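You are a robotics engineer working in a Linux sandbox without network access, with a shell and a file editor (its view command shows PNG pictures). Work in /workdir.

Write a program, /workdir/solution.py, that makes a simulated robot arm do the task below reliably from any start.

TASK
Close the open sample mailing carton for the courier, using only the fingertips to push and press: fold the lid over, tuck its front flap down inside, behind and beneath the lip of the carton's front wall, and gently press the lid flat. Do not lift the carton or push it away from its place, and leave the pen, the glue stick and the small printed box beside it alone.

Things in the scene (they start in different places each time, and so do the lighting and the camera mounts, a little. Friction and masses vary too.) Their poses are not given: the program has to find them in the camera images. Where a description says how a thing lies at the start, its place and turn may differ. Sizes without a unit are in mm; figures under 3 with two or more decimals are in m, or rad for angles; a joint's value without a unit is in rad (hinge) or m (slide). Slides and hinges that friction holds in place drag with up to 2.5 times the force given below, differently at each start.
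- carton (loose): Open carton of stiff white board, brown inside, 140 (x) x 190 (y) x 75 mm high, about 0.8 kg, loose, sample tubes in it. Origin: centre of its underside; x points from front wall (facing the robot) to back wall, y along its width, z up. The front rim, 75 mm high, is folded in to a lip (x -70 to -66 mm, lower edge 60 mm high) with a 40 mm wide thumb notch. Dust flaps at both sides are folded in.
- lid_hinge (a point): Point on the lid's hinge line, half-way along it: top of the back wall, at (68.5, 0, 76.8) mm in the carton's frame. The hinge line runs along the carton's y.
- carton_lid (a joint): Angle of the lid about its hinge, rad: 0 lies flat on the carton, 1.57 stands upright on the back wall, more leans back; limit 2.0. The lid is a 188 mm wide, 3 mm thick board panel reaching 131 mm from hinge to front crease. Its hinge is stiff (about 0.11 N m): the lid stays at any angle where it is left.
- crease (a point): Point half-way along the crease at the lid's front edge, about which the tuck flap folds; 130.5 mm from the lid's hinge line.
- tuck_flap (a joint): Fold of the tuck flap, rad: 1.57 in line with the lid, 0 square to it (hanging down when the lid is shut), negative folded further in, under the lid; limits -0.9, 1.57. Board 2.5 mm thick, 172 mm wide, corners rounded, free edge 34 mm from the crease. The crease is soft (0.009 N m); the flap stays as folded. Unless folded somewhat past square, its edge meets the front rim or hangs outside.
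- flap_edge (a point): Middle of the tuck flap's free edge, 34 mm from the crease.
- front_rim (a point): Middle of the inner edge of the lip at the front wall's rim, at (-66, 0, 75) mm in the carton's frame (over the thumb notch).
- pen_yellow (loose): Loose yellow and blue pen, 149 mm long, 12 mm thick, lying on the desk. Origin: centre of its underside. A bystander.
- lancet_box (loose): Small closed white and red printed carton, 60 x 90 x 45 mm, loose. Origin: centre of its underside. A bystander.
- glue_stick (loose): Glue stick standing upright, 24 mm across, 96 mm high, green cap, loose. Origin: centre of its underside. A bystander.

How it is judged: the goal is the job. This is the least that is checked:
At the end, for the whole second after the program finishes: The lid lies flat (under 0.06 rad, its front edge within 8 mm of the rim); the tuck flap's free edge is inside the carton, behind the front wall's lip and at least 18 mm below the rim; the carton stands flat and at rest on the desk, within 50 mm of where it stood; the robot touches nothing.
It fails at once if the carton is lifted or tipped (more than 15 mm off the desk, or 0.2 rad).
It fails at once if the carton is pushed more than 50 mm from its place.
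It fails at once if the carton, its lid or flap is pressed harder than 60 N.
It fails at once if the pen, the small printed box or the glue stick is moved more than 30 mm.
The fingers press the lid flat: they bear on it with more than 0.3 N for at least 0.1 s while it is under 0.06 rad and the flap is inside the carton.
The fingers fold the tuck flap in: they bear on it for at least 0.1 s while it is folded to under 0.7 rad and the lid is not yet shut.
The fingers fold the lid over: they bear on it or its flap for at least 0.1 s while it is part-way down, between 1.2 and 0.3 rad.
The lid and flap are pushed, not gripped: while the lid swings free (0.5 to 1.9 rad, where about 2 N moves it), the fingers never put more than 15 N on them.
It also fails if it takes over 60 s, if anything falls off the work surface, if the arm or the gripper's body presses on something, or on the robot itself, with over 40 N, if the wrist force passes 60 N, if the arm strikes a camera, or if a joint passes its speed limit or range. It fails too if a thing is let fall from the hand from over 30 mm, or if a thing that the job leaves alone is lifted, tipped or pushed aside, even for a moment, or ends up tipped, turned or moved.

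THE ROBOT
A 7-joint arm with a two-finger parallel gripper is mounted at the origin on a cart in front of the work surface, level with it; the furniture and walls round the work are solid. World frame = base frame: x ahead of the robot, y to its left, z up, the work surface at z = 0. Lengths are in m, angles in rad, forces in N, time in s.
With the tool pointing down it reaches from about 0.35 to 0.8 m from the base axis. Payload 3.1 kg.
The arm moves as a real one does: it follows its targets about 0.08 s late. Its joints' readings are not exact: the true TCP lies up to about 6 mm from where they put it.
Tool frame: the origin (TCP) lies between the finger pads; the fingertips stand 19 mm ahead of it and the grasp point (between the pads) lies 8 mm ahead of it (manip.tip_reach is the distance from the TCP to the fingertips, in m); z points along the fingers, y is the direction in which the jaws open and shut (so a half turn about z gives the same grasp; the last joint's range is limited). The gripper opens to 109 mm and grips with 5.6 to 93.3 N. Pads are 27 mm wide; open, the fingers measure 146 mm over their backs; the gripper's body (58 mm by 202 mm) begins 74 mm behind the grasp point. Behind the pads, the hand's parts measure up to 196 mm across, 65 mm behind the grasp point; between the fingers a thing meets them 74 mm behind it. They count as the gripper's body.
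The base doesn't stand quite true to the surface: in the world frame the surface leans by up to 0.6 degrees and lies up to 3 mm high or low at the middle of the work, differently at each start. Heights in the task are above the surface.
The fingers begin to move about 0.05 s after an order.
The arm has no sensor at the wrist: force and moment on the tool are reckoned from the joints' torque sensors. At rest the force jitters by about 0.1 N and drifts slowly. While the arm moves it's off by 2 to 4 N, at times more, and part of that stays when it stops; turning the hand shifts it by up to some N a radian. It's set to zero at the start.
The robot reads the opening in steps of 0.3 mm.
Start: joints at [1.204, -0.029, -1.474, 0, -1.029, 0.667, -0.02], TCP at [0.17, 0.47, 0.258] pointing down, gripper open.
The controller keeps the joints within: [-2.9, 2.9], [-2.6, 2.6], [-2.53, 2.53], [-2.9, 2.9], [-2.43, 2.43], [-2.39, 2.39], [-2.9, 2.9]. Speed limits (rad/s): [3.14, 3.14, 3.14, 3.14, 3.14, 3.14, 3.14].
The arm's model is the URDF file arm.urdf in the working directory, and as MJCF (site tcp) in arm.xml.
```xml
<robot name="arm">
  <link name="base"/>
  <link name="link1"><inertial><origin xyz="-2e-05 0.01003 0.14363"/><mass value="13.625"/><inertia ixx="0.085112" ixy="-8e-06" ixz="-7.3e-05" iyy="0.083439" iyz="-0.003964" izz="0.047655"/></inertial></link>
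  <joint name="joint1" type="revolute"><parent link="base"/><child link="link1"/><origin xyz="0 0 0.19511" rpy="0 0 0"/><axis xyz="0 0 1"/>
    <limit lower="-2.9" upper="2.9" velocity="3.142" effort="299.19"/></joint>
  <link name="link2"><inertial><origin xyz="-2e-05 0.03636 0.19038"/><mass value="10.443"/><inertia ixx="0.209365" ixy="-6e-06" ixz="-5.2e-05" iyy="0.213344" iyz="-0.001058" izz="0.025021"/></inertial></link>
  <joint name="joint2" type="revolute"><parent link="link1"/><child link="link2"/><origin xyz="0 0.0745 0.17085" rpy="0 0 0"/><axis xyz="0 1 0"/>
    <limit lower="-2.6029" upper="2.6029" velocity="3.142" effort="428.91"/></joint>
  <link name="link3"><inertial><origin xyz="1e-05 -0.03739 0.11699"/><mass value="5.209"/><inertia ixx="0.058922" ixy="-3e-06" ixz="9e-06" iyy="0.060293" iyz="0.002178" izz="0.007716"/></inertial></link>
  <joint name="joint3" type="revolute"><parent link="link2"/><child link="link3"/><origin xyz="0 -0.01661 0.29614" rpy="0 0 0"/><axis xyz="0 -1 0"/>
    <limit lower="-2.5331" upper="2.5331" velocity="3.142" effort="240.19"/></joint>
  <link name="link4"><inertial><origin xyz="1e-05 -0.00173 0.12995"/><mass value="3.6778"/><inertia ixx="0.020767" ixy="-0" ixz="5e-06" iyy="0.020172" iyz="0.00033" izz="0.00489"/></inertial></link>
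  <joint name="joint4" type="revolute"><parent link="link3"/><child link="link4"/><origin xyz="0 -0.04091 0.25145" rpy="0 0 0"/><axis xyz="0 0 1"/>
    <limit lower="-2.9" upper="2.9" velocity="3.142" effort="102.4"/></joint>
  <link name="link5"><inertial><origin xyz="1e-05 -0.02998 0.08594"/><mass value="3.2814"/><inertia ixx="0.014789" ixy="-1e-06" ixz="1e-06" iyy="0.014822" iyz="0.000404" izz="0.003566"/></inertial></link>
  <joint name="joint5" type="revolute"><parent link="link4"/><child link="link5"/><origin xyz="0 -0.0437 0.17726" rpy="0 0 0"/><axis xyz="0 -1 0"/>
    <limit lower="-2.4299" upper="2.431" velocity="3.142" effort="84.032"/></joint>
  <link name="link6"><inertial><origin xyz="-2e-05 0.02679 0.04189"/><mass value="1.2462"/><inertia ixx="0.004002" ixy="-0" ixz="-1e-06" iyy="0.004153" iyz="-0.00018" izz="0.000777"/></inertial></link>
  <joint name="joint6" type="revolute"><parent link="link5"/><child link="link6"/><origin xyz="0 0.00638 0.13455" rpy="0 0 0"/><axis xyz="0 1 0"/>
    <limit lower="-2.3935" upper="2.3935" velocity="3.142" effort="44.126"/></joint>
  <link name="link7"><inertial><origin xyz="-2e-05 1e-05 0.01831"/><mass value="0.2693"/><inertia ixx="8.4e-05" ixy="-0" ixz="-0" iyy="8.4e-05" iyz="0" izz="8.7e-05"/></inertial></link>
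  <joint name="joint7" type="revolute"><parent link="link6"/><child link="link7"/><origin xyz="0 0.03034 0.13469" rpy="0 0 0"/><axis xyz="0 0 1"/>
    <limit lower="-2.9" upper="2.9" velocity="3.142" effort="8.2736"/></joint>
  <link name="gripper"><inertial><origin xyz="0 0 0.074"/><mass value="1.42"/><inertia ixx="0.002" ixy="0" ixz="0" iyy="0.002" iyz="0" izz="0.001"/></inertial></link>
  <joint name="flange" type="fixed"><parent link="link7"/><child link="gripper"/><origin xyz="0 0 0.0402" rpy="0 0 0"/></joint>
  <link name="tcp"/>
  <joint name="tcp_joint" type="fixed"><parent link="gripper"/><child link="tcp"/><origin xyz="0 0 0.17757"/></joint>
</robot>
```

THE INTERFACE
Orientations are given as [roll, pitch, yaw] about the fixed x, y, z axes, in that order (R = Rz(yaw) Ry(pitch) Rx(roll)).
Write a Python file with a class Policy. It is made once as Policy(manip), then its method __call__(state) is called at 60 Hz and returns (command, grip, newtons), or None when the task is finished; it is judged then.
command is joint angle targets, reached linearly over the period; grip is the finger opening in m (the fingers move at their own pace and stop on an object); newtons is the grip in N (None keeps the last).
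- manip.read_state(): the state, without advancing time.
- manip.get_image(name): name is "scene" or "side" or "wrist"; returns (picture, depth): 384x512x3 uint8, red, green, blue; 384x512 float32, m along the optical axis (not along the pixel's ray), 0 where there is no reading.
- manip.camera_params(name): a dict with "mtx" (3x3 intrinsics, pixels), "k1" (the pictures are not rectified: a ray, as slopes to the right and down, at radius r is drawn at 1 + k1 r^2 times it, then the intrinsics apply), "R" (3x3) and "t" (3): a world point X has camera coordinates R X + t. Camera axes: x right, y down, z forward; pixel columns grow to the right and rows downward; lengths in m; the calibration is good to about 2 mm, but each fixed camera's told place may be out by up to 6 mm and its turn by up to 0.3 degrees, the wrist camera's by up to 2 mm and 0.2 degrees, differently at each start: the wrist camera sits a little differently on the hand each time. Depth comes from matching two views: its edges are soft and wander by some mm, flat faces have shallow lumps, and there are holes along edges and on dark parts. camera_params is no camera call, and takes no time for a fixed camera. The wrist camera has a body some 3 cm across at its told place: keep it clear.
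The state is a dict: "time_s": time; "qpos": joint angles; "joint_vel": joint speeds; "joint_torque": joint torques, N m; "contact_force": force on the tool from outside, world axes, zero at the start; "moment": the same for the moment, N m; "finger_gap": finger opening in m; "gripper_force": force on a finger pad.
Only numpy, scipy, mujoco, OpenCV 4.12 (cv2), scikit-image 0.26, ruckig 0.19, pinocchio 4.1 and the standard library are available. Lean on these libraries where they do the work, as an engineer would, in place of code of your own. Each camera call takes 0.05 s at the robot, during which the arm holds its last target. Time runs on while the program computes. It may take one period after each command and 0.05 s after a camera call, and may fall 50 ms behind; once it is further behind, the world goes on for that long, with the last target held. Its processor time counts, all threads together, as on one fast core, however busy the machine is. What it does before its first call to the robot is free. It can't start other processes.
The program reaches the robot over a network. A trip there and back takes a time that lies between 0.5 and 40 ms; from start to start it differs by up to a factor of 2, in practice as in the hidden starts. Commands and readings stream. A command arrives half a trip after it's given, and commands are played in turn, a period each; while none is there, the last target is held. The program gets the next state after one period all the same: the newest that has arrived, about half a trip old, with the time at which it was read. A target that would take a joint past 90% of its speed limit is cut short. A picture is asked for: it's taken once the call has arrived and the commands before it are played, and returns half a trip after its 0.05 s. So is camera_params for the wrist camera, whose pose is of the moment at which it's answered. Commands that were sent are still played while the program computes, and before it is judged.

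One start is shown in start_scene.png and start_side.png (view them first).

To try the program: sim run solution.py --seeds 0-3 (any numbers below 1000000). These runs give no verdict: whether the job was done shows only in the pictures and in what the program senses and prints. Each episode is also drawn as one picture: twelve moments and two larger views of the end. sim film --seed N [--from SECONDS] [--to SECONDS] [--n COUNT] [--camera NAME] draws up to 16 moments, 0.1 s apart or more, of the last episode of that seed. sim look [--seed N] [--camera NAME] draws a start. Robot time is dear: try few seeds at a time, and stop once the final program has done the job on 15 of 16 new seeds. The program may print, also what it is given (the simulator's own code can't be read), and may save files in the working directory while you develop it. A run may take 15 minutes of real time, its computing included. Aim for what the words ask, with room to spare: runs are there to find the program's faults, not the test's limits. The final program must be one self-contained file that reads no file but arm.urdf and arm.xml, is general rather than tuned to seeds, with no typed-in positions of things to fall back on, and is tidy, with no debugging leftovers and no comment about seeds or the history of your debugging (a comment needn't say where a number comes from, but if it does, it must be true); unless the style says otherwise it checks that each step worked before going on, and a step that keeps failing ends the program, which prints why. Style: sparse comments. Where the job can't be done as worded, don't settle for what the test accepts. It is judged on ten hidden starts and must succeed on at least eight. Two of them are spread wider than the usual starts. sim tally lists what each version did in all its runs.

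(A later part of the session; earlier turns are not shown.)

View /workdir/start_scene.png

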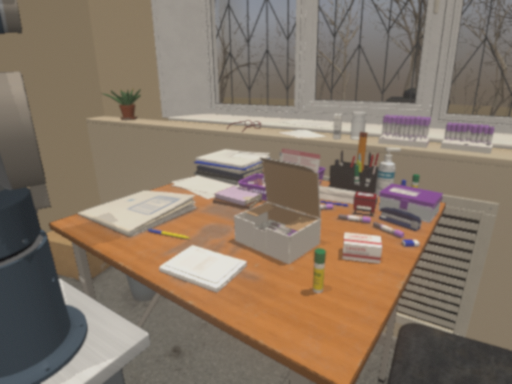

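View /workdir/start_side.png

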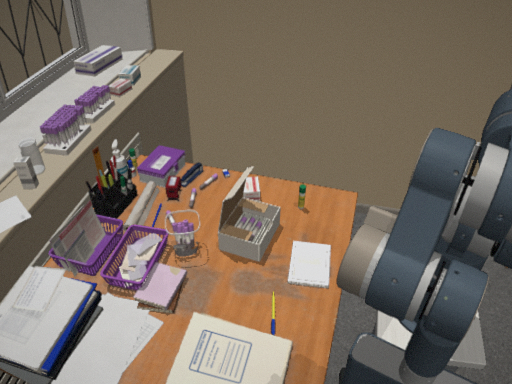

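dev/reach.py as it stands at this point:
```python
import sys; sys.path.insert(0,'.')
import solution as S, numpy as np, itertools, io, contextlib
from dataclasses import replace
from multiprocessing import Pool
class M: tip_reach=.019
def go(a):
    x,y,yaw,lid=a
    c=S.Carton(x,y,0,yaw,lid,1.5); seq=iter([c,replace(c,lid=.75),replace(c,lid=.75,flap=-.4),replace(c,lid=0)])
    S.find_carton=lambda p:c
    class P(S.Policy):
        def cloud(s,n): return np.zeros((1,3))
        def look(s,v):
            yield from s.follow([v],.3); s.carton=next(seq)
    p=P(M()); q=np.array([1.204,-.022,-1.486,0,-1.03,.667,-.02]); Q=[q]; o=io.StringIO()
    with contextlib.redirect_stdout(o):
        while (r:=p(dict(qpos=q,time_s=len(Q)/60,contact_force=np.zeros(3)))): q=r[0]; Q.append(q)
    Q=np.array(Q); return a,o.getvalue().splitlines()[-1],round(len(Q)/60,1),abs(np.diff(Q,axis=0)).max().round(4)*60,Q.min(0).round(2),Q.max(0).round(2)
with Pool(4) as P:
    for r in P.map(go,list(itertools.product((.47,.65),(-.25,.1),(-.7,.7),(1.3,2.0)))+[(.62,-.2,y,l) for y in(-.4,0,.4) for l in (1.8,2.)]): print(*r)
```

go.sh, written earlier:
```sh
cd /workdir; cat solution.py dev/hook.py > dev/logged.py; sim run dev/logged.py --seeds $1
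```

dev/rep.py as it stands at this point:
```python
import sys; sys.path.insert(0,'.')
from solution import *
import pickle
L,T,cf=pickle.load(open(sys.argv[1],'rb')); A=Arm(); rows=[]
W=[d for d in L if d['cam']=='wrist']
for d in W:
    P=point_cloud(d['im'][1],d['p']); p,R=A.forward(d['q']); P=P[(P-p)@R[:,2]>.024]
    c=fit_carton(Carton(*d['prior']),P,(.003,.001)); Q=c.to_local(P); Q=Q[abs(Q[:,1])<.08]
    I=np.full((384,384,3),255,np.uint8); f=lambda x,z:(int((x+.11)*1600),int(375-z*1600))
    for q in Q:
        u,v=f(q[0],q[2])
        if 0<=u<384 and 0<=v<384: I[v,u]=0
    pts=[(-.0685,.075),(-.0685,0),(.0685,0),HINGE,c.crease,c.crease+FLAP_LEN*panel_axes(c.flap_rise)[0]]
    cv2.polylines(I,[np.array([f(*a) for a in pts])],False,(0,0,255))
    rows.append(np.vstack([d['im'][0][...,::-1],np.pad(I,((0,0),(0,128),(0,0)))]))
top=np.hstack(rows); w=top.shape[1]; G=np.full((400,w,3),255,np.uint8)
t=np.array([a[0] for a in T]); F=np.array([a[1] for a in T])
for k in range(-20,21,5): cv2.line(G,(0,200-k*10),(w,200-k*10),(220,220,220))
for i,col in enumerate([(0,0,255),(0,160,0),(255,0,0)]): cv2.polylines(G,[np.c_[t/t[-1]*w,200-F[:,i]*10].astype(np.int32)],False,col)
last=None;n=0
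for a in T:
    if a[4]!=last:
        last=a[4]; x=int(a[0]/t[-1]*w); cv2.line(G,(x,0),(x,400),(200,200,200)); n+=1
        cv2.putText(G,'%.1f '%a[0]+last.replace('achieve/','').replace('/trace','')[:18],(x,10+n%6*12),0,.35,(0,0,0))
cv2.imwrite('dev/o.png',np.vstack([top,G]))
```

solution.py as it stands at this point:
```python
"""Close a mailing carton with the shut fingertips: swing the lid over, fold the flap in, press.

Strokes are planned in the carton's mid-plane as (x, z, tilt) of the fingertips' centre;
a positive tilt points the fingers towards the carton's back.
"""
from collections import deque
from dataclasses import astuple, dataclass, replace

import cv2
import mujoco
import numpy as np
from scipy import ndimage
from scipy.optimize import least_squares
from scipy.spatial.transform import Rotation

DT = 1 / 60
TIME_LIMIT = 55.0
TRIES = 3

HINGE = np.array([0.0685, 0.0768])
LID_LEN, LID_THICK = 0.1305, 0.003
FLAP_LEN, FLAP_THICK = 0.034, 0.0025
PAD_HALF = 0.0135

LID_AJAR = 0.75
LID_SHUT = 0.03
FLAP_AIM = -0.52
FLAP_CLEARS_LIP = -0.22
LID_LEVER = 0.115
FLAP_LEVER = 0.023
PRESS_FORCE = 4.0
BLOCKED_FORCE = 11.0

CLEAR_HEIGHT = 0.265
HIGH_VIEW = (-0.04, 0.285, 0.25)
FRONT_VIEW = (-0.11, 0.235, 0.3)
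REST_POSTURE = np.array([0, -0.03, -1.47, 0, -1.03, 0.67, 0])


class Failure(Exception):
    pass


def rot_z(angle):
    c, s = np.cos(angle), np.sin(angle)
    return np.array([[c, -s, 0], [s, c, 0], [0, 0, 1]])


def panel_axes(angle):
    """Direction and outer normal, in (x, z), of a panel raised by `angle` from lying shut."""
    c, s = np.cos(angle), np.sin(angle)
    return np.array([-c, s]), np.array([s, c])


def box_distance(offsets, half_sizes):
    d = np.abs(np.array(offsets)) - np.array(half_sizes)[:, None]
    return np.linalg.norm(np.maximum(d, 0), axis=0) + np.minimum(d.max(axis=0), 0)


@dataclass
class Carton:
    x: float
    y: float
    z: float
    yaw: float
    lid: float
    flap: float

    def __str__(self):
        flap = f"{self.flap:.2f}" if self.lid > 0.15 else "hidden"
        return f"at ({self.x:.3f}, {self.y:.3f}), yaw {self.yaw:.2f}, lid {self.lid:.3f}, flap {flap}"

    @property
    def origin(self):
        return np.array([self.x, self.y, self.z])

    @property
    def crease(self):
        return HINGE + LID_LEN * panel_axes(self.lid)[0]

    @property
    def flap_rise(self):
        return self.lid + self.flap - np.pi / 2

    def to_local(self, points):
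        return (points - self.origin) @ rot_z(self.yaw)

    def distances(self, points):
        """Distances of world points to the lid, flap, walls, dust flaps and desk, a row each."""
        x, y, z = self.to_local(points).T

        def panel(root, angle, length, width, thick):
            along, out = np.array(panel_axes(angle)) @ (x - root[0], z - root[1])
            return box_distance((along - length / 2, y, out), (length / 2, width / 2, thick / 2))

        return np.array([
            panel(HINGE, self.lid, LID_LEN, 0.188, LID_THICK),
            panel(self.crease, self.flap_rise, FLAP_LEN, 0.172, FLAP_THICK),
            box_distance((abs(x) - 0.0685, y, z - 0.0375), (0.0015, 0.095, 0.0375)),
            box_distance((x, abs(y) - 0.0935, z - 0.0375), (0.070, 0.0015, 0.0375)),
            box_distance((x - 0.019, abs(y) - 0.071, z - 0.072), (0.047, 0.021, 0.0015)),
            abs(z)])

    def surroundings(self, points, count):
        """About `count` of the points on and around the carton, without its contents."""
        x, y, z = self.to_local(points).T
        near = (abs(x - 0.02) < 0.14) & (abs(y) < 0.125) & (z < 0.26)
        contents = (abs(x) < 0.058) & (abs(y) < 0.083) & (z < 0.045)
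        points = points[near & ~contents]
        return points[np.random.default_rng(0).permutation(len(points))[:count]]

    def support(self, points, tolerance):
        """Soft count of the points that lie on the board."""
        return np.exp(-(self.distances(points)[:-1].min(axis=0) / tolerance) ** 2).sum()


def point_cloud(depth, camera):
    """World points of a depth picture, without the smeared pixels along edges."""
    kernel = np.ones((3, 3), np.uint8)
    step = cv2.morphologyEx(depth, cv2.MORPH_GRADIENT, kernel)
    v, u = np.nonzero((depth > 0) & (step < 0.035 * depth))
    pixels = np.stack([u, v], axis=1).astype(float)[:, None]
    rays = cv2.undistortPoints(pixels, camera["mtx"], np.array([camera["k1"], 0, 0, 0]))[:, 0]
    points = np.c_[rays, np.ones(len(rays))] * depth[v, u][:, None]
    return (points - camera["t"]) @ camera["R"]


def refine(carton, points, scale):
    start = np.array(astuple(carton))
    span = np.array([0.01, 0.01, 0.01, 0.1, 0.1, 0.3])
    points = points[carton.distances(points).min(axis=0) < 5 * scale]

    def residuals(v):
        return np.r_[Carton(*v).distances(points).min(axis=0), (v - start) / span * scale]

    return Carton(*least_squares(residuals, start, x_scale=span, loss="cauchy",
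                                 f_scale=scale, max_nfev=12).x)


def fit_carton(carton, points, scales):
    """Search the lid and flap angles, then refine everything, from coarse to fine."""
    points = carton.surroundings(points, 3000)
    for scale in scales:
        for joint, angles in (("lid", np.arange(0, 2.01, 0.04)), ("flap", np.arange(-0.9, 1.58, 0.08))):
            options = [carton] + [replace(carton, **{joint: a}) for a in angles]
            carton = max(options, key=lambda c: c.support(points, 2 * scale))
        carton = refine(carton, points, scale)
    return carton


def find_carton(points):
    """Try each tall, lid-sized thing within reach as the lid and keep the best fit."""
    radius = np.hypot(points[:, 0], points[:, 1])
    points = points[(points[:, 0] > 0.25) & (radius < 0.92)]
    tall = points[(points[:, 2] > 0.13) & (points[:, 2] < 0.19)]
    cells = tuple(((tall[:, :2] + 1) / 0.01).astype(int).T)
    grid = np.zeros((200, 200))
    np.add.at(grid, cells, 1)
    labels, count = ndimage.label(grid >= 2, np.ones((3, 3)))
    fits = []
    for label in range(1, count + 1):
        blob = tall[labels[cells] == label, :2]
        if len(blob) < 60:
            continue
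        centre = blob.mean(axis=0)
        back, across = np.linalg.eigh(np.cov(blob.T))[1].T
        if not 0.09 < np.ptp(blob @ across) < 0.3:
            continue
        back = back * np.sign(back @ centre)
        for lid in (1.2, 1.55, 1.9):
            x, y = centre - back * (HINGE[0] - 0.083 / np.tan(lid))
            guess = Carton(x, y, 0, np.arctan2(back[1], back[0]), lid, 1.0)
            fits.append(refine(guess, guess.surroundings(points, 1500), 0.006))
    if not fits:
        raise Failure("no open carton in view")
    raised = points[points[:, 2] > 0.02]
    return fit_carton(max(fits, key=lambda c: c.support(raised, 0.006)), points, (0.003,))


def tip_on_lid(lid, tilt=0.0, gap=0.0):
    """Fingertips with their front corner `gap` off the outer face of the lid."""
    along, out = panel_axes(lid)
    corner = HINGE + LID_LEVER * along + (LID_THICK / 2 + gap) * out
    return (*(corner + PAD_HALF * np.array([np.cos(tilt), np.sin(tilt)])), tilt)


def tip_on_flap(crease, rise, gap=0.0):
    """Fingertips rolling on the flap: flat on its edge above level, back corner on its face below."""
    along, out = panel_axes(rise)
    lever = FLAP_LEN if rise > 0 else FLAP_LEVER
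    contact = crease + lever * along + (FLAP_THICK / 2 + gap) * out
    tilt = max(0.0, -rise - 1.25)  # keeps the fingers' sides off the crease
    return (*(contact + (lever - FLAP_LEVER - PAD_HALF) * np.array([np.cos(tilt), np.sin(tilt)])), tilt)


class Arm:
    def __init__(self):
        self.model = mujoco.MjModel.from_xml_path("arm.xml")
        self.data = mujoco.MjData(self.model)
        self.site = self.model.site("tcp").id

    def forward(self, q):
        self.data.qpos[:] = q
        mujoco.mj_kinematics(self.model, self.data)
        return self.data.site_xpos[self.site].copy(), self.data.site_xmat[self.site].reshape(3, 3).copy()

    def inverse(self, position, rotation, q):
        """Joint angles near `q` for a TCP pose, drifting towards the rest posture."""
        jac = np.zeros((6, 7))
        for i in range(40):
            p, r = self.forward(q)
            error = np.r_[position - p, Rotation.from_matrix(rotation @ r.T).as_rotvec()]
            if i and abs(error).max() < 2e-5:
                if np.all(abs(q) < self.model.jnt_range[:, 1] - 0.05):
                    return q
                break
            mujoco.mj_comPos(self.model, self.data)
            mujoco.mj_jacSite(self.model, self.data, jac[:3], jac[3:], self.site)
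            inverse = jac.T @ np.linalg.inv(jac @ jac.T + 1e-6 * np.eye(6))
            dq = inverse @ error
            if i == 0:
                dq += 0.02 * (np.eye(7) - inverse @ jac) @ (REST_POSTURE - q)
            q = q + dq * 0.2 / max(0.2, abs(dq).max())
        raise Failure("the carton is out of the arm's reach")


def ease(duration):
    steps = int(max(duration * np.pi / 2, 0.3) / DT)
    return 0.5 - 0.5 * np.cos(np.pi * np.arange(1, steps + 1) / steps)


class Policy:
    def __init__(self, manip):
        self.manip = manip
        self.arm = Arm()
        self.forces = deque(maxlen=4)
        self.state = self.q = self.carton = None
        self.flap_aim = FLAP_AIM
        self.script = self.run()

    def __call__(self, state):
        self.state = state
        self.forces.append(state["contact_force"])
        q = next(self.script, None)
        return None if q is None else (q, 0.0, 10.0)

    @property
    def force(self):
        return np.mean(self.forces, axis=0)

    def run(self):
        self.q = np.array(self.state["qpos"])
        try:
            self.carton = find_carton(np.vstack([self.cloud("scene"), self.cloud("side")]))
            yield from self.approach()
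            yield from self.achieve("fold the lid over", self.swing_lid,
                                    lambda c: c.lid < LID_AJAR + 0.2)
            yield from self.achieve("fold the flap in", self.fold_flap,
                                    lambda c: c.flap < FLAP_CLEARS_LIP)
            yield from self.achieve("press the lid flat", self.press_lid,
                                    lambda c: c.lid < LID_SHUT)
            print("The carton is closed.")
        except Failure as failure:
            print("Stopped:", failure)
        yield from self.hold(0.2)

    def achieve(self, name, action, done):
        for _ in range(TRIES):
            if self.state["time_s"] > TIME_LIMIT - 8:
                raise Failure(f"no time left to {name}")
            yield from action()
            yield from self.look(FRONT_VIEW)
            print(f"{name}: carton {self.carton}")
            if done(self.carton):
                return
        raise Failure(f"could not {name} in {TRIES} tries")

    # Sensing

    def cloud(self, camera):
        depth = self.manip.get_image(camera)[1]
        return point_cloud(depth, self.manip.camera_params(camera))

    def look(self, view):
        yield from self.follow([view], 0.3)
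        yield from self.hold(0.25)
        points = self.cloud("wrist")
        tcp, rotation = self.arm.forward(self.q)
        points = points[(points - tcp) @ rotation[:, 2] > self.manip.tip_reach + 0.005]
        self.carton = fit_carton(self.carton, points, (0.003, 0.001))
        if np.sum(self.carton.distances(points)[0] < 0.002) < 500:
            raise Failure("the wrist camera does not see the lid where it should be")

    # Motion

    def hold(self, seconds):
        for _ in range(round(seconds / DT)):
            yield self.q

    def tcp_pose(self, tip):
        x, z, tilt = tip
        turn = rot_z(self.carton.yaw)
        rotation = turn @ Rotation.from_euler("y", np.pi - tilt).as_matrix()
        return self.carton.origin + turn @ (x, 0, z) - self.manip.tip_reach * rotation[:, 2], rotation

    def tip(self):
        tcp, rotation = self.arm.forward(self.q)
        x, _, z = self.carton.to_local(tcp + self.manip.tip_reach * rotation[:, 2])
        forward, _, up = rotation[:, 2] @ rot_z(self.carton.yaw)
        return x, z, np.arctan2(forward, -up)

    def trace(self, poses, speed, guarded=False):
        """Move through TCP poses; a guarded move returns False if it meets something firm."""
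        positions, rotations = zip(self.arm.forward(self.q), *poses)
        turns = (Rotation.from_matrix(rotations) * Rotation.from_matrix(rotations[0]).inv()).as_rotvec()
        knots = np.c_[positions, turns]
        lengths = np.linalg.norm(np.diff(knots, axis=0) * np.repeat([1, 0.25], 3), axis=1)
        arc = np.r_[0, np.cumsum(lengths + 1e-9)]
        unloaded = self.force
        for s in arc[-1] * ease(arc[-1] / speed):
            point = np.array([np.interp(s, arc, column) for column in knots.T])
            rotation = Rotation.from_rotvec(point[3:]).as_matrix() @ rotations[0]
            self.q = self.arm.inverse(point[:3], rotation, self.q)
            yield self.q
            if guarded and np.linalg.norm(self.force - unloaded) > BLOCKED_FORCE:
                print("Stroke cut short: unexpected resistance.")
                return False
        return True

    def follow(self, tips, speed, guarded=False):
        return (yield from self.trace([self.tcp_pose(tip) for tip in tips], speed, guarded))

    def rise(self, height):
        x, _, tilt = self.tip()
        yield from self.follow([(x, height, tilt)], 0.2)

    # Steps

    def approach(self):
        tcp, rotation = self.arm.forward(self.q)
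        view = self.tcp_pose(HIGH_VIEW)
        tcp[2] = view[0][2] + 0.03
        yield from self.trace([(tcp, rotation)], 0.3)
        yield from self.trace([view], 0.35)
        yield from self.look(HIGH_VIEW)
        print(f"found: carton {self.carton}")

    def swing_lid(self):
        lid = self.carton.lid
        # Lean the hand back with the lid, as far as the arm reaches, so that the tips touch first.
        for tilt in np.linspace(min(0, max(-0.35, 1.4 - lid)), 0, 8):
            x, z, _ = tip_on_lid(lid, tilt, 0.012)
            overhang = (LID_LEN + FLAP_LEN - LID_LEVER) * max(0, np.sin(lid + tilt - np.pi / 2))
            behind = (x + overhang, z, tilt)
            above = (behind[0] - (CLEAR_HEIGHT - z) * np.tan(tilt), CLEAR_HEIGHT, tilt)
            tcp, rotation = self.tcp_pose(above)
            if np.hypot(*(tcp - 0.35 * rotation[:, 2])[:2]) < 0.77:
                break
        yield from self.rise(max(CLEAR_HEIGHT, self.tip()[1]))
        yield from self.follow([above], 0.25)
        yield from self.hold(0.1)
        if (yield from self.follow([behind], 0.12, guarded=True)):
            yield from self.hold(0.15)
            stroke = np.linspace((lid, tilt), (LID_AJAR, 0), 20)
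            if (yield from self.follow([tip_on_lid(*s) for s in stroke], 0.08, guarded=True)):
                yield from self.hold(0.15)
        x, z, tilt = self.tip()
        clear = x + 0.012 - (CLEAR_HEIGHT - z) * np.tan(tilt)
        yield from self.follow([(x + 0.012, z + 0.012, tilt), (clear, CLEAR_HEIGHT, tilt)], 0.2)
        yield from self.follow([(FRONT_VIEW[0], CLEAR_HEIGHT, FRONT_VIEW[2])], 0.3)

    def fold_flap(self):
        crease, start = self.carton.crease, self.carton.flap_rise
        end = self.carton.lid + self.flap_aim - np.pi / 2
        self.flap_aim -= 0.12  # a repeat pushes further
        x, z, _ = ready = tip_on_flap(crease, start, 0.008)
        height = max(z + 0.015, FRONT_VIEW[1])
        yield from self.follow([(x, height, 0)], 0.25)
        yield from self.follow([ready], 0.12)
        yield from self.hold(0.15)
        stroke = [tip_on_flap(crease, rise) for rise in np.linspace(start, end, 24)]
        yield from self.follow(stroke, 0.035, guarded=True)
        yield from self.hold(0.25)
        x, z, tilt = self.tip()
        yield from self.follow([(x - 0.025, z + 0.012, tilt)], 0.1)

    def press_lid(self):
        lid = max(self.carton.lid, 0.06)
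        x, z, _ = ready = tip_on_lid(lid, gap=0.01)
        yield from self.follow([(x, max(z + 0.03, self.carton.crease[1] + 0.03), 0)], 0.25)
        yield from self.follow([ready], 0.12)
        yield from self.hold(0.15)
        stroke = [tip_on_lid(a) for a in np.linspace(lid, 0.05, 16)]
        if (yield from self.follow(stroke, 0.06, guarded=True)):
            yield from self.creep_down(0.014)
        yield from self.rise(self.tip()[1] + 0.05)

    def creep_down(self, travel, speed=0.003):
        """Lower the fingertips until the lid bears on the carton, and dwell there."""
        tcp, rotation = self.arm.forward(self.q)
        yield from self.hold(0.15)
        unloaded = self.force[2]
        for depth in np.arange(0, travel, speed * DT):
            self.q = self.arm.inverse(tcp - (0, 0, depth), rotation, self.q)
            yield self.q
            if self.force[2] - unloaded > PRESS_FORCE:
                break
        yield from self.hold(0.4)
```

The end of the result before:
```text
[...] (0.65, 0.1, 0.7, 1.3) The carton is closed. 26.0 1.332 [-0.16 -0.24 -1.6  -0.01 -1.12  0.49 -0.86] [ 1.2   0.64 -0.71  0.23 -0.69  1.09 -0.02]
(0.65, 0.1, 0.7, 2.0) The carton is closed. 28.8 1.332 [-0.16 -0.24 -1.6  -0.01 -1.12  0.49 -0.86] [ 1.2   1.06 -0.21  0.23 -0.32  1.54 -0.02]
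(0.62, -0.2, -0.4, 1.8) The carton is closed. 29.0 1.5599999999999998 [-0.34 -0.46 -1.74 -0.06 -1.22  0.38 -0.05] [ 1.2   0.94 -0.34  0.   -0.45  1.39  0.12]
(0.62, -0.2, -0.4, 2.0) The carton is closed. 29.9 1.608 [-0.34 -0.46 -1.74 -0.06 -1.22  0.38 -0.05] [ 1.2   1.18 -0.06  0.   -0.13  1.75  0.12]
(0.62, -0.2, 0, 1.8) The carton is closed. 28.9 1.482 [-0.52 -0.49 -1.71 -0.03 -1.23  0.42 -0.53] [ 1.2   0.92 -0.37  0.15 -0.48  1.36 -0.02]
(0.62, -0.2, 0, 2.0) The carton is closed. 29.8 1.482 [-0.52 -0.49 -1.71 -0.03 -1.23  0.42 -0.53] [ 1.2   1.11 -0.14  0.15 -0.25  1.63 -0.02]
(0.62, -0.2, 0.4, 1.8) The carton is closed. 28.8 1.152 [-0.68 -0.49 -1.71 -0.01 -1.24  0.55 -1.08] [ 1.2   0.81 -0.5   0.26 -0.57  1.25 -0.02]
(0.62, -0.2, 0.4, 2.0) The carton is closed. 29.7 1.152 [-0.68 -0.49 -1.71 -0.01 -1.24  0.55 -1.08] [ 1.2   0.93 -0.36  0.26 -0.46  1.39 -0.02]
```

```bash
cd /workdir; sed -i 's/np.linspace(min(0, max(-0.35, 1.4 - lid)), 0, 8)/np.arange(np.clip(1.4 - lid, -0.35, 0), 0.25, 0.05)/' solution.py; OMP_NUM_THREADS=1 python3 dev/reach.py | cut -c1-75 | sed -n '9,22p'; sh dev/go.sh 1-4
```

```text
(0.65, -0.25, -0.7, 1.3) The carton is closed. 27.5 1.608 [-0.41 -0.43 -1.6
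(0.65, -0.25, -0.7, 2.0) The carton is closed. 30.4 1.608 [-0.42 -0.43 -1.6
(0.65, -0.25, 0.7, 1.3) The carton is closed. 27.2 1.026 [-0.75 -0.46 -1.69
(0.65, -0.25, 0.7, 2.0) The carton is closed. 30.0 1.026 [-0.75 -0.46 -1.69
(0.65, 0.1, -0.7, 1.3) The carton is closed. 26.6 1.002 [ 0.07 -0.16 -1.49 
(0.65, 0.1, -0.7, 2.0) The carton is closed. 29.3 1.002 [-0.   -0.16 -1.49 
(0.65, 0.1, 0.7, 1.3) The carton is closed. 26.0 1.332 [-0.16 -0.24 -1.6  -
(0.65, 0.1, 0.7, 2.0) The carton is closed. 28.8 1.332 [-0.16 -0.24 -1.6  -
(0.62, -0.2, -0.4, 1.8) The carton is closed. 29.0 1.5599999999999998 [-0.3
(0.62, -0.2, -0.4, 2.0) The carton is closed. 30.0 1.5599999999999998 [-0.3
(0.62, -0.2, 0, 1.8) The carton is closed. 28.9 1.482 [-0.52 -0.49 -1.71 -0
(0.62, -0.2, 0, 2.0) The carton is closed. 29.8 1.482 [-0.52 -0.49 -1.71 -0
(0.62, -0.2, 0.4, 1.8) The carton is closed. 28.8 1.152 [-0.68 -0.49 -1.71 
(0.62, -0.2, 0.4, 2.0) The carton is closed. 29.7 1.152 [-0.68 -0.49 -1.71 
seed 1: ran (6.06 s, 0.28 s of it while the program computed)
  peaks (forces smoothed over 0.04 s; joint_speed as a share of its limit): {'wrist_N': 7.1, 'joint_speed': 0.3}
  printed:
    Stopped: the wrist camera does not see the lid where it should be
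    dev/log_19185080.pkl
seed 2: ran (27.47 s, 0.6 s of it while the program computed)
  peaks (forces smoothed over 0.04 s; joint_speed as a share of its limit): {'wrist_N': 7.26, 'joint_speed': 0.49}
  printed:
    found: carton at (0.566, -0.157), yaw -0.28, lid 1.609, flap 1.18
    fold the lid over: carton at (0.569, -0.158), yaw -0.28, lid 0.715, flap 1.09
    fold the flap in: carton at (0.569, -0.157), yaw -0.28, lid 0.716, flap -0.47
    press the lid flat: carton at (0.567, -0.157), yaw -0.28, lid 0.008, flap hidden
    The carton is closed.
    dev/log_19219292.pkl
seed 3: ran (6.39 s, 0.24 s of it while the program computed)
  peaks (forces smoothed over 0.04 s; joint_speed as a share of its limit): {'wrist_N': 7.27, 'joint_speed': 0.31}
  printed:
    Stopped: the wrist camera does not see the lid where it should be
    dev/log_19185971.pkl
seed 4: ran (27.01 s, 0.61 s of it while the program computed)
  peaks (forces smoothed over 0.04 s; joint_speed as a share of its limit): {'wrist_N': 6.11, 'joint_speed': 0.49}
  printed:
    found: carton at (0.572, -0.105), yaw -0.28, lid 1.630, flap 0.86
    fold the lid over: carton at (0.575, -0.103), yaw -0.27, lid 0.730, flap 0.89
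    fold the flap in: carton at (0.574, -0.104), yaw -0.27, lid 0.731, flap -0.53
    press the lid flat: carton at (0.573, -0.102), yaw -0.28, lid 0.013, flap hidden
    The carton is closed.
    dev/log_19222176.pkl
seed 1 drawn, picture: /workdir/pics/film_9_1.png
seed 2 drawn, picture: /workdir/pics/film_9_2.png
seed 3 drawn, picture: /workdir/pics/film_9_3.png
seed 4 drawn, picture: /workdir/pics/film_9_4.png
4 run
```

```bash
cd /workdir; python3 dev/rep.py dev/log_19185080.pkl; cp dev/o.png dev/a.png; python3 dev/rep.py dev/log_19185971.pkl; python3 -c "
import cv2,numpy as np
cv2.imwrite('dev/o.png',np.hstack([cv2.imread('dev/a.png'),cv2.imread('dev/o.png')])[:768])"
```

View /workdir/dev/o.png

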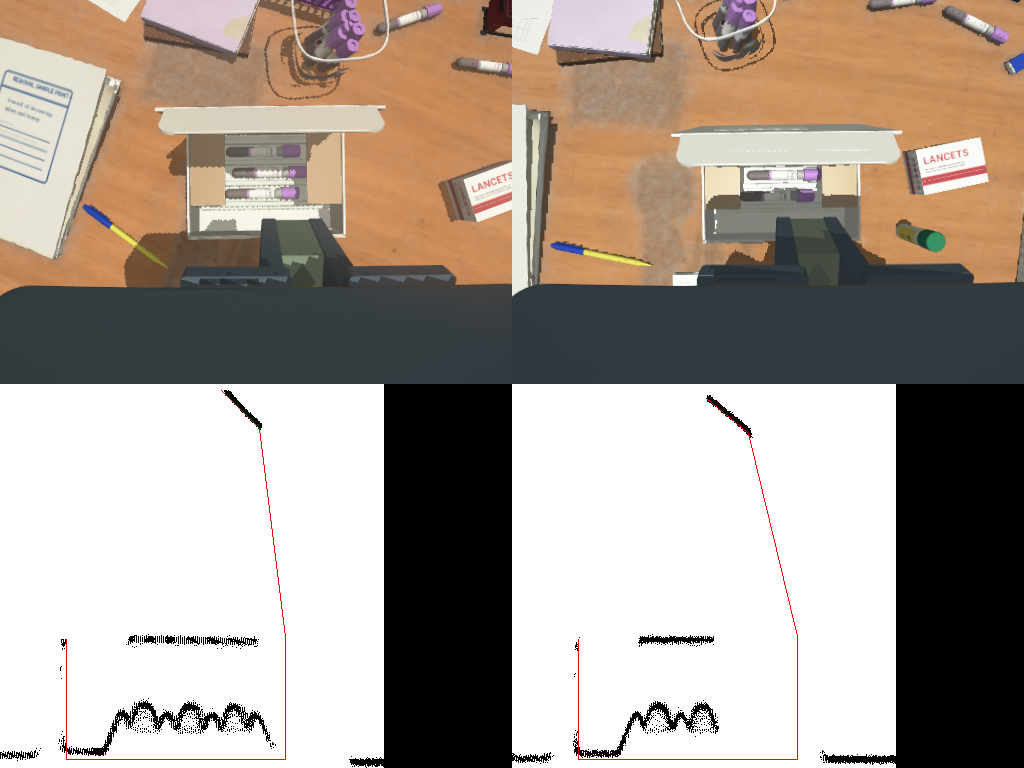

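```bash
cd /workdir; python3 - <<'E'
s=open('solution.py').read()
def rp(a,b):
    global s
    assert s.count(a)==1,a
    s=s.replace(a,b)
rp("HIGH_VIEW = (-0.04, 0.285, 0.25)\n","INNER_FACE_VIEW = (-0.07, 0.285, 0.3)\nOUTER_FACE_VIEW = (0.10, 0.285, 0.0)\n")
rp('''        view = self.tcp_pose(HIGH_VIEW)
        tcp[2] = view[0][2] + 0.03
''','''        view = INNER_FACE_VIEW if self.carton.lid > np.pi / 2 else OUTER_FACE_VIEW
        tcp[2] = view[1] + 0.05
''')
rp("self.trace([view], 0.35)","self.follow([view], 0.35)")
rp("self.look(HIGH_VIEW)","self.look(view)")
rp("self.carton.distances(points)[0] < 0.002","self.carton.distances(points)[:2].min(axis=0) < 0.002")
open('solution.py','w').write(s)
E
sed -i 's/(1.3,2.0)/(1.55,2.0)/' dev/reach.py; OMP_NUM_THREADS=1 python3 dev/reach.py | cut -c1-62 | sed -n '1,16p'; sh dev/go.sh 1,3
```

```text
(0.47, -0.25, -0.7, 1.55) The carton is closed. 28.0 1.458 [-0
(0.47, -0.25, -0.7, 2.0) The carton is closed. 30.3 1.458 [-0.
(0.47, -0.25, 0.7, 1.55) The carton is closed. 27.0 1.086 [-1.
(0.47, -0.25, 0.7, 2.0) The carton is closed. 30.6 1.548 [-1.0
(0.47, 0.1, -0.7, 1.55) The carton is closed. 26.9 1.224000000
(0.47, 0.1, -0.7, 2.0) The carton is closed. 29.8 1.2240000000
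(0.47, 0.1, 0.7, 1.55) The carton is closed. 25.8 1.26 [-0.27 
(0.47, 0.1, 0.7, 2.0) The carton is closed. 29.3 1.26 [-0.27 -
(0.65, -0.25, -0.7, 1.55) The carton is closed. 28.2 1.608 [-0
(0.65, -0.25, -0.7, 2.0) The carton is closed. 30.5 1.608 [-0.
(0.65, -0.25, 0.7, 1.55) The carton is closed. 27.3 0.792 [-0.
(0.65, -0.25, 0.7, 2.0) The carton is closed. 30.2 1.109999999
(0.65, 0.1, -0.7, 1.55) The carton is closed. 27.3 1.002 [-0. 
(0.65, 0.1, -0.7, 2.0) The carton is closed. 29.5 1.002 [-0.  
(0.65, 0.1, 0.7, 1.55) The carton is closed. 26.3 1.326 [-0.16
(0.65, 0.1, 0.7, 2.0) The carton is closed. 29.0 1.332 [-0.16 
seed 1: ran (26.27 s, 0.65 s of it while the program computed)
  peaks (forces smoothed over 0.04 s; joint_speed as a share of its limit): {'wrist_N': 7.31, 'joint_speed': 0.43}
  printed:
    found: carton at (0.560, -0.057), yaw 0.33, lid 1.482, flap 0.90
    fold the lid over: carton at (0.558, -0.050), yaw 0.32, lid 0.772, flap 0.88
    fold the flap in: carton at (0.556, -0.050), yaw 0.32, lid 0.776, flap -0.39
    press the lid flat: carton at (0.553, -0.052), yaw 0.29, lid 0.018, flap hidden
    The carton is closed.
    dev/log_19317230.pkl
seed 3: ran (25.58 s, 0.53 s of it while the program computed)
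  peaks (forces smoothed over 0.04 s; joint_speed as a share of its limit): {'wrist_N': 7.01, 'joint_speed': 0.45}
  printed:
    found: carton at (0.544, -0.154), yaw 0.07, lid 1.355, flap 1.07
    fold the lid over: carton at (0.545, -0.150), yaw 0.06, lid 0.755, flap 0.90
    fold the flap in: carton at (0.544, -0.148), yaw 0.07, lid 0.757, flap -0.42
    press the lid flat: carton at (0.543, -0.148), yaw 0.07, lid 0.004, flap hidden
    The carton is closed.
    dev/log_19315860.pkl
seed 1 drawn, picture: /workdir/pics/film_11_1.png
seed 3 drawn, picture: /workdir/pics/film_11_3.png
2 run
```

```bash
cd /workdir; python3 dev/rep.py dev/log_19317230.pkl
```

View /workdir/dev/o.png

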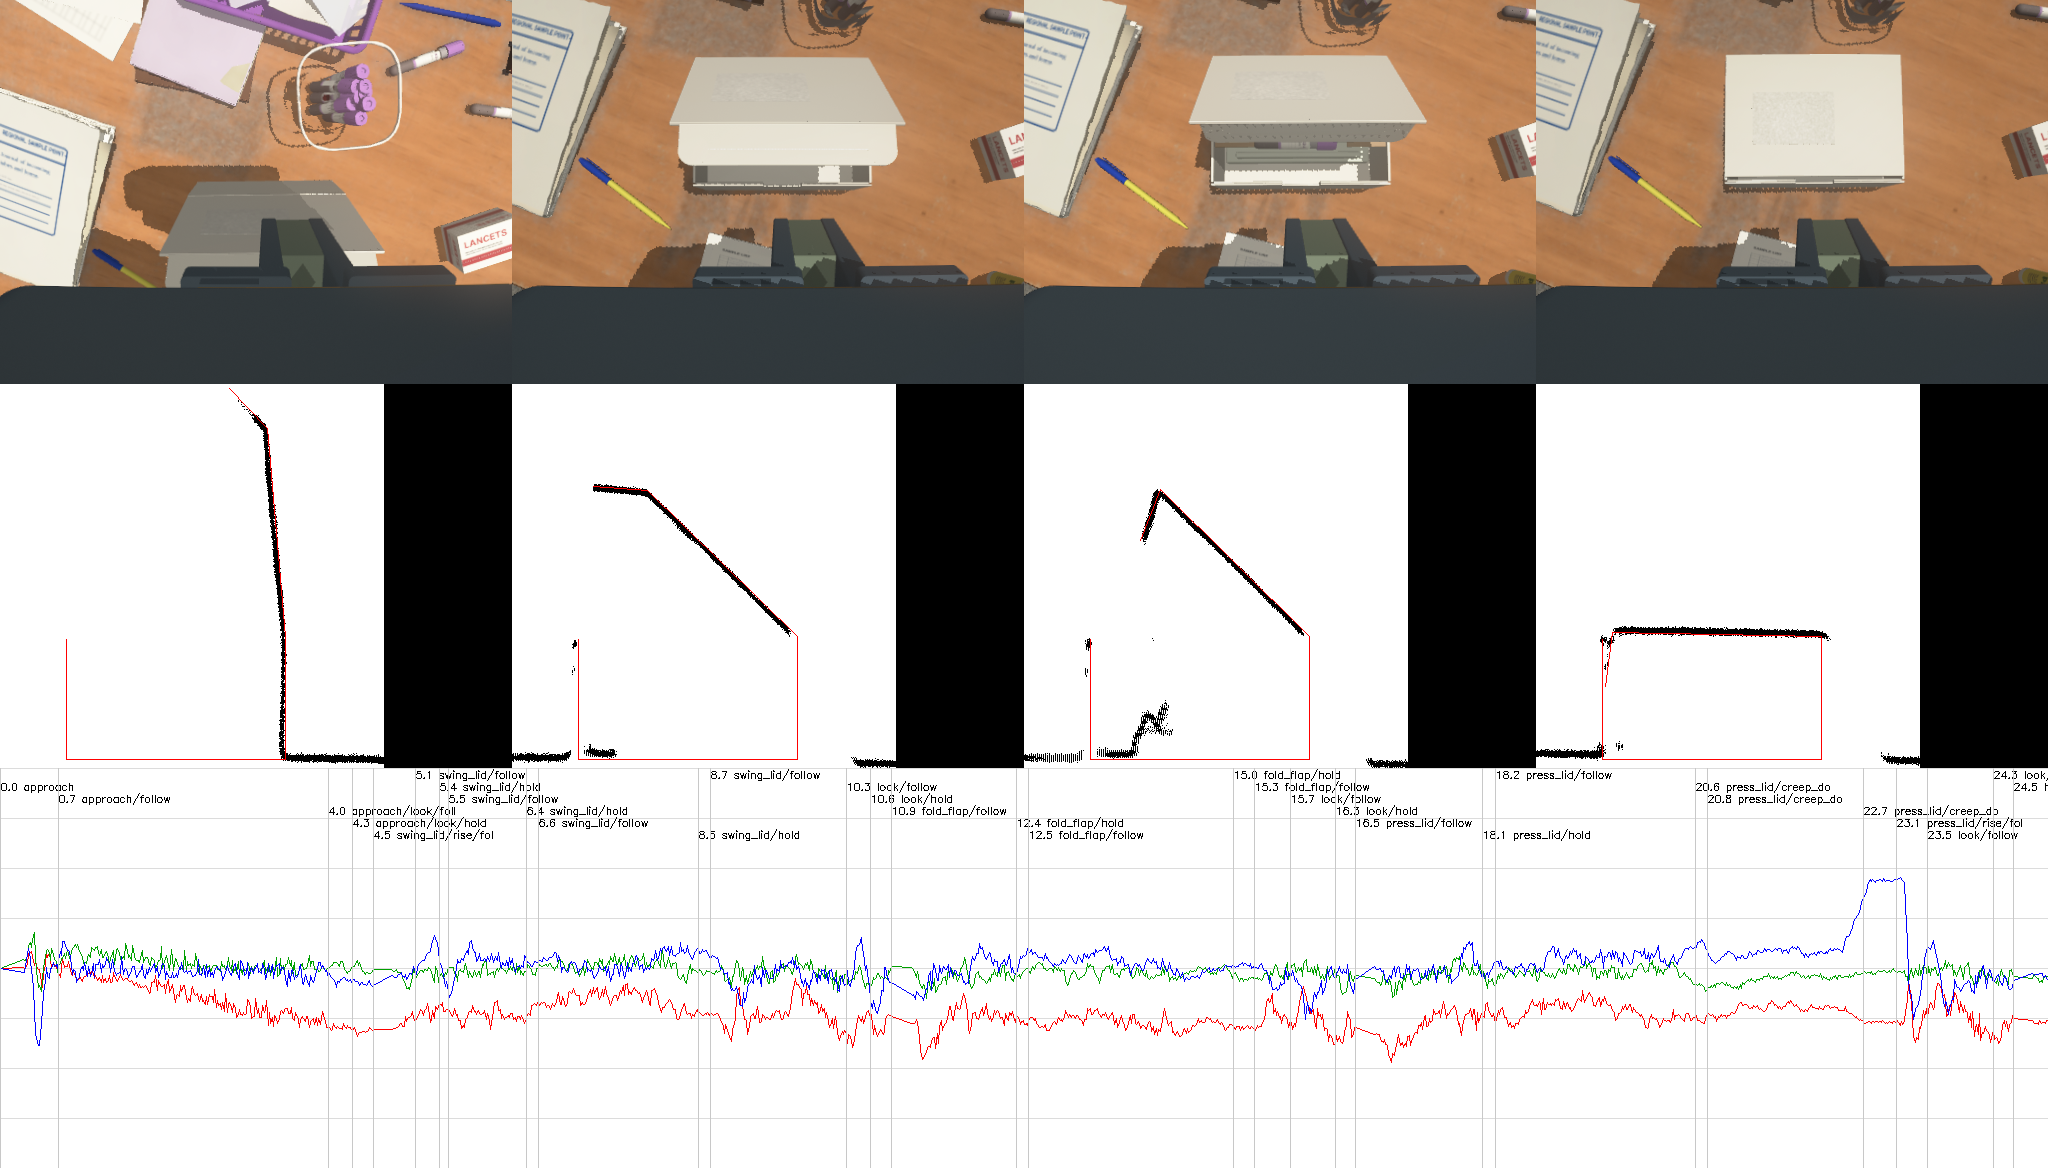

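```bash
cd /workdir; cp solution.py dev/sol_v1.py; python3 - <<'E'
s=open('solution.py').read()
def rp(a,b):
    global s
    assert s.count(a)==1,a
    s=s.replace(a,b)
def between(a,b,new):
    global s
    i=s.index(a); j=s.index(b,i); s=s[:i]+new+s[j:]
between("def rot_z(","def panel_axes","")
between("def box_distance(","@dataclass",'''def panel(root, angle, length, width, thickness):
    """A board across the carton, as (centre, rows of axes, size along each axis)."""
    along, out = (np.insert(axis, 1, 0) for axis in panel_axes(angle))
    centre = np.insert(root, 1, 0) + along * length / 2
    return centre, np.array([along, (0, 1, 0), out]), (length, width, thickness)


WALLS = [panel((x, 0.0), np.pi / 2, 0.075, 0.19, 0.003) for x in (-0.0685, 0.0685)] + [
    ((0, y, 0.0375), np.eye(3)[[0, 2, 1]], (0.14, 0.075, 0.003)) for y in (-0.0935, 0.0935)]
DUST_FLAPS = [((0.019, y, 0.072), np.eye(3), (0.094, 0.042, 0.003)) for y in (-0.071, 0.071)]


''')
rp("    yaw: float\n    lid: float\n    flap: float\n","    yaw: float\n    lid: float\n    flap: float\n    lean: float = 0.0\n")
rp('''    @property
    def crease(self):''','''    @property
    def rotation(self):
        return Rotation.from_euler("ZY", (self.yaw, self.lean)).as_matrix()

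    @property
    def crease(self):''')
between("    def to_local(","def refine(",'''    def to_local(self, points):
        return (points - self.origin) @ self.rotation

    def distances(self, cloud):
        """Distances to the seen faces of the lid, flap, walls, dust flaps and desk, a row each."""
        points, rays = self.to_local(cloud[:, :3]), cloud[:, 3:] @ self.rotation
        lid = panel(HINGE, self.lid, LID_LEN, LID_WIDTH, LID_THICK)
        flap = panel(self.crease, self.flap_rise, FLAP_LEN, FLAP_WIDTH, FLAP_THICK)
        rows = []
        for centre, axes, (length, width, thickness) in [lid, flap, *WALLS, *DUST_FLAPS]:
            u, v, w = axes @ (points - centre).T
            rows.append(np.sqrt(np.maximum(abs(u) - length / 2, 0) ** 2
                                + np.maximum(abs(v) - width / 2, 0) ** 2
                                + (w + np.sign(rays @ axes[2]) * thickness / 2) ** 2))
        return np.array(rows + [abs(points[:, 2])])

    def surroundings(self, cloud, count):
        """At most `count` of the points on and around the carton, without its contents."""
        x, y, z = self.to_local(cloud[:, :3]).T
        near = (abs(x - 0.01) < 0.15) & (abs(y) < 0.125) & (z < 0.26)
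        contents = (abs(x) < 0.058) & (abs(y) < 0.083) & (z < 0.045)
        return np.random.default_rng(0).permutation(cloud[near & ~contents])[:count]

    def support(self, cloud, tolerance):
        """Soft count of the points that lie on the board."""
        return np.exp(-(self.distances(cloud)[:-1].min(axis=0) / tolerance) ** 2).sum()


def point_cloud(depth, camera):
    """Rows of (world point, line of sight), without the smeared pixels along edges."""
    step = cv2.morphologyEx(depth, cv2.MORPH_GRADIENT, np.ones((3, 3), np.uint8))
    v, u = np.nonzero((depth > 0) & (step < 0.035 * depth))
    pixels = np.stack([u, v], axis=1).astype(float)[:, None]
    slopes = cv2.undistortPoints(pixels, camera["mtx"], np.array([camera["k1"], 0, 0, 0]))[:, 0]
    rays = np.c_[slopes, np.ones(len(slopes))] @ camera["R"]
    return np.c_[rays * depth[v, u][:, None] - camera["t"] @ camera["R"], rays]


''')
rp("0.1, 0.1, 0.3])","0.1, 0.1, 0.3, 0.01])")
rp("LID_LEN, LID_THICK = 0.1305, 0.003\nFLAP_LEN, FLAP_THICK = 0.034, 0.0025","LID_LEN, LID_WIDTH, LID_THICK = 0.1305, 0.188, 0.003\nFLAP_LEN, FLAP_WIDTH, FLAP_THICK = 0.034, 0.172, 0.0025")
rp("turn = rot_z(self.carton.yaw)","turn = self.carton.rotation")
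rp("@ rot_z(self.carton.yaw)","@ self.carton.rotation")
rp("points[(points - tcp) @","points[(points[:, :3] - tcp) @")
i=s.index("def refine("); j=s.index("def tip_on_lid"); s=s[:i]+s[i:j].replace("points","cloud")+s[j:]
i=s.index("    def look("); j=s.index("    # Motion"); s=s[:i]+s[i:j].replace("points","cloud")+s[j:]
open('solution.py','w').write(s)
E
sed -i 's/P=P\[(P-p)@/P=P[(P[:,:3]-p)@/; s/c.to_local(P)/c.to_local(P[:,:3])/' dev/rep.py
cat > dev/off2.py <<'E'
import sys; sys.path.insert(0,'.')
from solution import *
import pickle,glob,time
A=Arm()
for f in sorted(glob.glob('dev/log_*.pkl')):
    L,T,_=pickle.load(open(f,'rb')); t=time.process_time()
    c=find_carton(np.vstack([point_cloud(d['im'][1],d['p']) for d in L[:2]])); print(f,'\n',c,round(c.z,4),round(c.lean,3),round(time.process_time()-t,2))
    for d in L[2:]:
        t=time.process_time(); P=point_cloud(d['im'][1],d['p']); p,R=A.forward(d['q']); P=P[(P[:,:3]-p)@R[:,2]>.024]
        c=fit_carton(c,P,(.003,.001)); print('   ',c,round(c.z,4),round(c.lean,3),(c.distances(P)[:2]<.002).sum(1),round(time.process_time()-t,2))
E
OMP_NUM_THREADS=1 python3 dev/off2.py
```

```text
dev/log_19073958.pkl 
 at (0.556, -0.054), yaw -0.33, lid 1.709, flap 1.40 0.0033 0.003 0.47
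    at (0.552, -0.046), yaw -0.32, lid 1.710, flap 1.23 0.0038 0.007 [9268  886] 0.36
    at (0.554, -0.046), yaw -0.33, lid 0.724, flap 1.23 0.0025 0.009 [13062  7644] 0.36
    at (0.553, -0.047), yaw -0.33, lid 0.726, flap -0.28 0.0014 0.011 [13190  4717] 0.38
    at (0.552, -0.045), yaw -0.32, lid -0.000, flap hidden 0.0014 0.01 [19769   159] 0.51
dev/log_19185080.pkl 
 at (0.562, -0.061), yaw 0.31, lid 1.440, flap 0.99 -0.001 0.018 0.49
    at (0.555, -0.052), yaw 0.32, lid 1.438, flap 0.90 -0.0002 0.022 [  26 4574] 0.44
dev/log_19185971.pkl 
 at (0.554, -0.155), yaw 0.06, lid 1.353, flap 0.93 -0.0036 -0.021 0.51
    at (0.544, -0.149), yaw 0.07, lid 1.338, flap 0.91 -0.0037 0.005 [ 234 6181] 0.42
dev/log_19219292.pkl 
 at (0.575, -0.157), yaw -0.28, lid 1.603, flap 1.17 -0.0026 -0.005 0.48
    at (0.567, -0.157), yaw -0.28, lid 1.602, flap 1.08 -0.0027 0.013 [3989  681] 0.35
    at (0.569, -0.157), yaw -0.28, lid 0.706, flap 1.10 -0.0043 0.009 [13544  8182] 0.36
    at (0.568, -0.157), yaw -0.28, lid 0.706, flap -0.42 -0.0053 0.011 [13986  3564] 0.37
    at (0.569, -0.157), yaw -0.28, lid 0.001, flap hidden -0.0051 0.01 [19752   452] 0.49
dev/log_19222176.pkl 
 at (0.580, -0.108), yaw -0.30, lid 1.588, flap 0.99 -0.0006 0.005 0.46
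    at (0.574, -0.105), yaw -0.28, lid 1.600, flap 0.86 0.0005 0.015 [2583 3258] 0.38
    at (0.576, -0.104), yaw -0.27, lid 0.713, flap 0.86 -0.001 0.013 [13345  8379] 0.37
    at (0.575, -0.104), yaw -0.27, lid 0.714, flap -0.46 -0.0021 0.016 [13381  3497] 0.35
    at (0.575, -0.104), yaw -0.20, lid 0.002, flap hidden -0.0018 0.015 [19632   211] 0.5
dev/log_19315860.pkl 
 at (0.554, -0.155), yaw 0.06, lid 1.353, flap 0.93 -0.0036 -0.021 0.46
    at (0.543, -0.154), yaw 0.07, lid 1.356, flap 0.74 -0.001 0.002 [6959   28] 0.48
    at (0.545, -0.148), yaw 0.06, lid 0.755, flap 0.89 -0.005 0.001 [12734  8699] 0.4
    at (0.544, -0.148), yaw 0.07, lid 0.754, flap -0.50 -0.0061 0.002 [13086  3472] 0.38
    at (0.542, -0.147), yaw 0.07, lid 0.002, flap hidden -0.0057 0.001 [20068   129] 0.44
dev/log_19317230.pkl 
 at (0.562, -0.061), yaw 0.31, lid 1.440, flap 0.99 -0.001 0.018 0.38
    at (0.555, -0.057), yaw 0.33, lid 1.462, flap 0.87 0.0023 0.016 [7772 1237] 0.45
    at (0.555, -0.052), yaw 0.32, lid 0.750, flap 0.89 -0.0015 0.019 [12618  8366] 0.41
    at (0.553, -0.050), yaw 0.32, lid 0.754, flap -0.54 -0.0024 0.019 [12541  3431] 0.38
    at (0.553, -0.050), yaw 0.29, lid -0.003, flap hidden -0.0023 0.019 [19336   182] 0.48
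```

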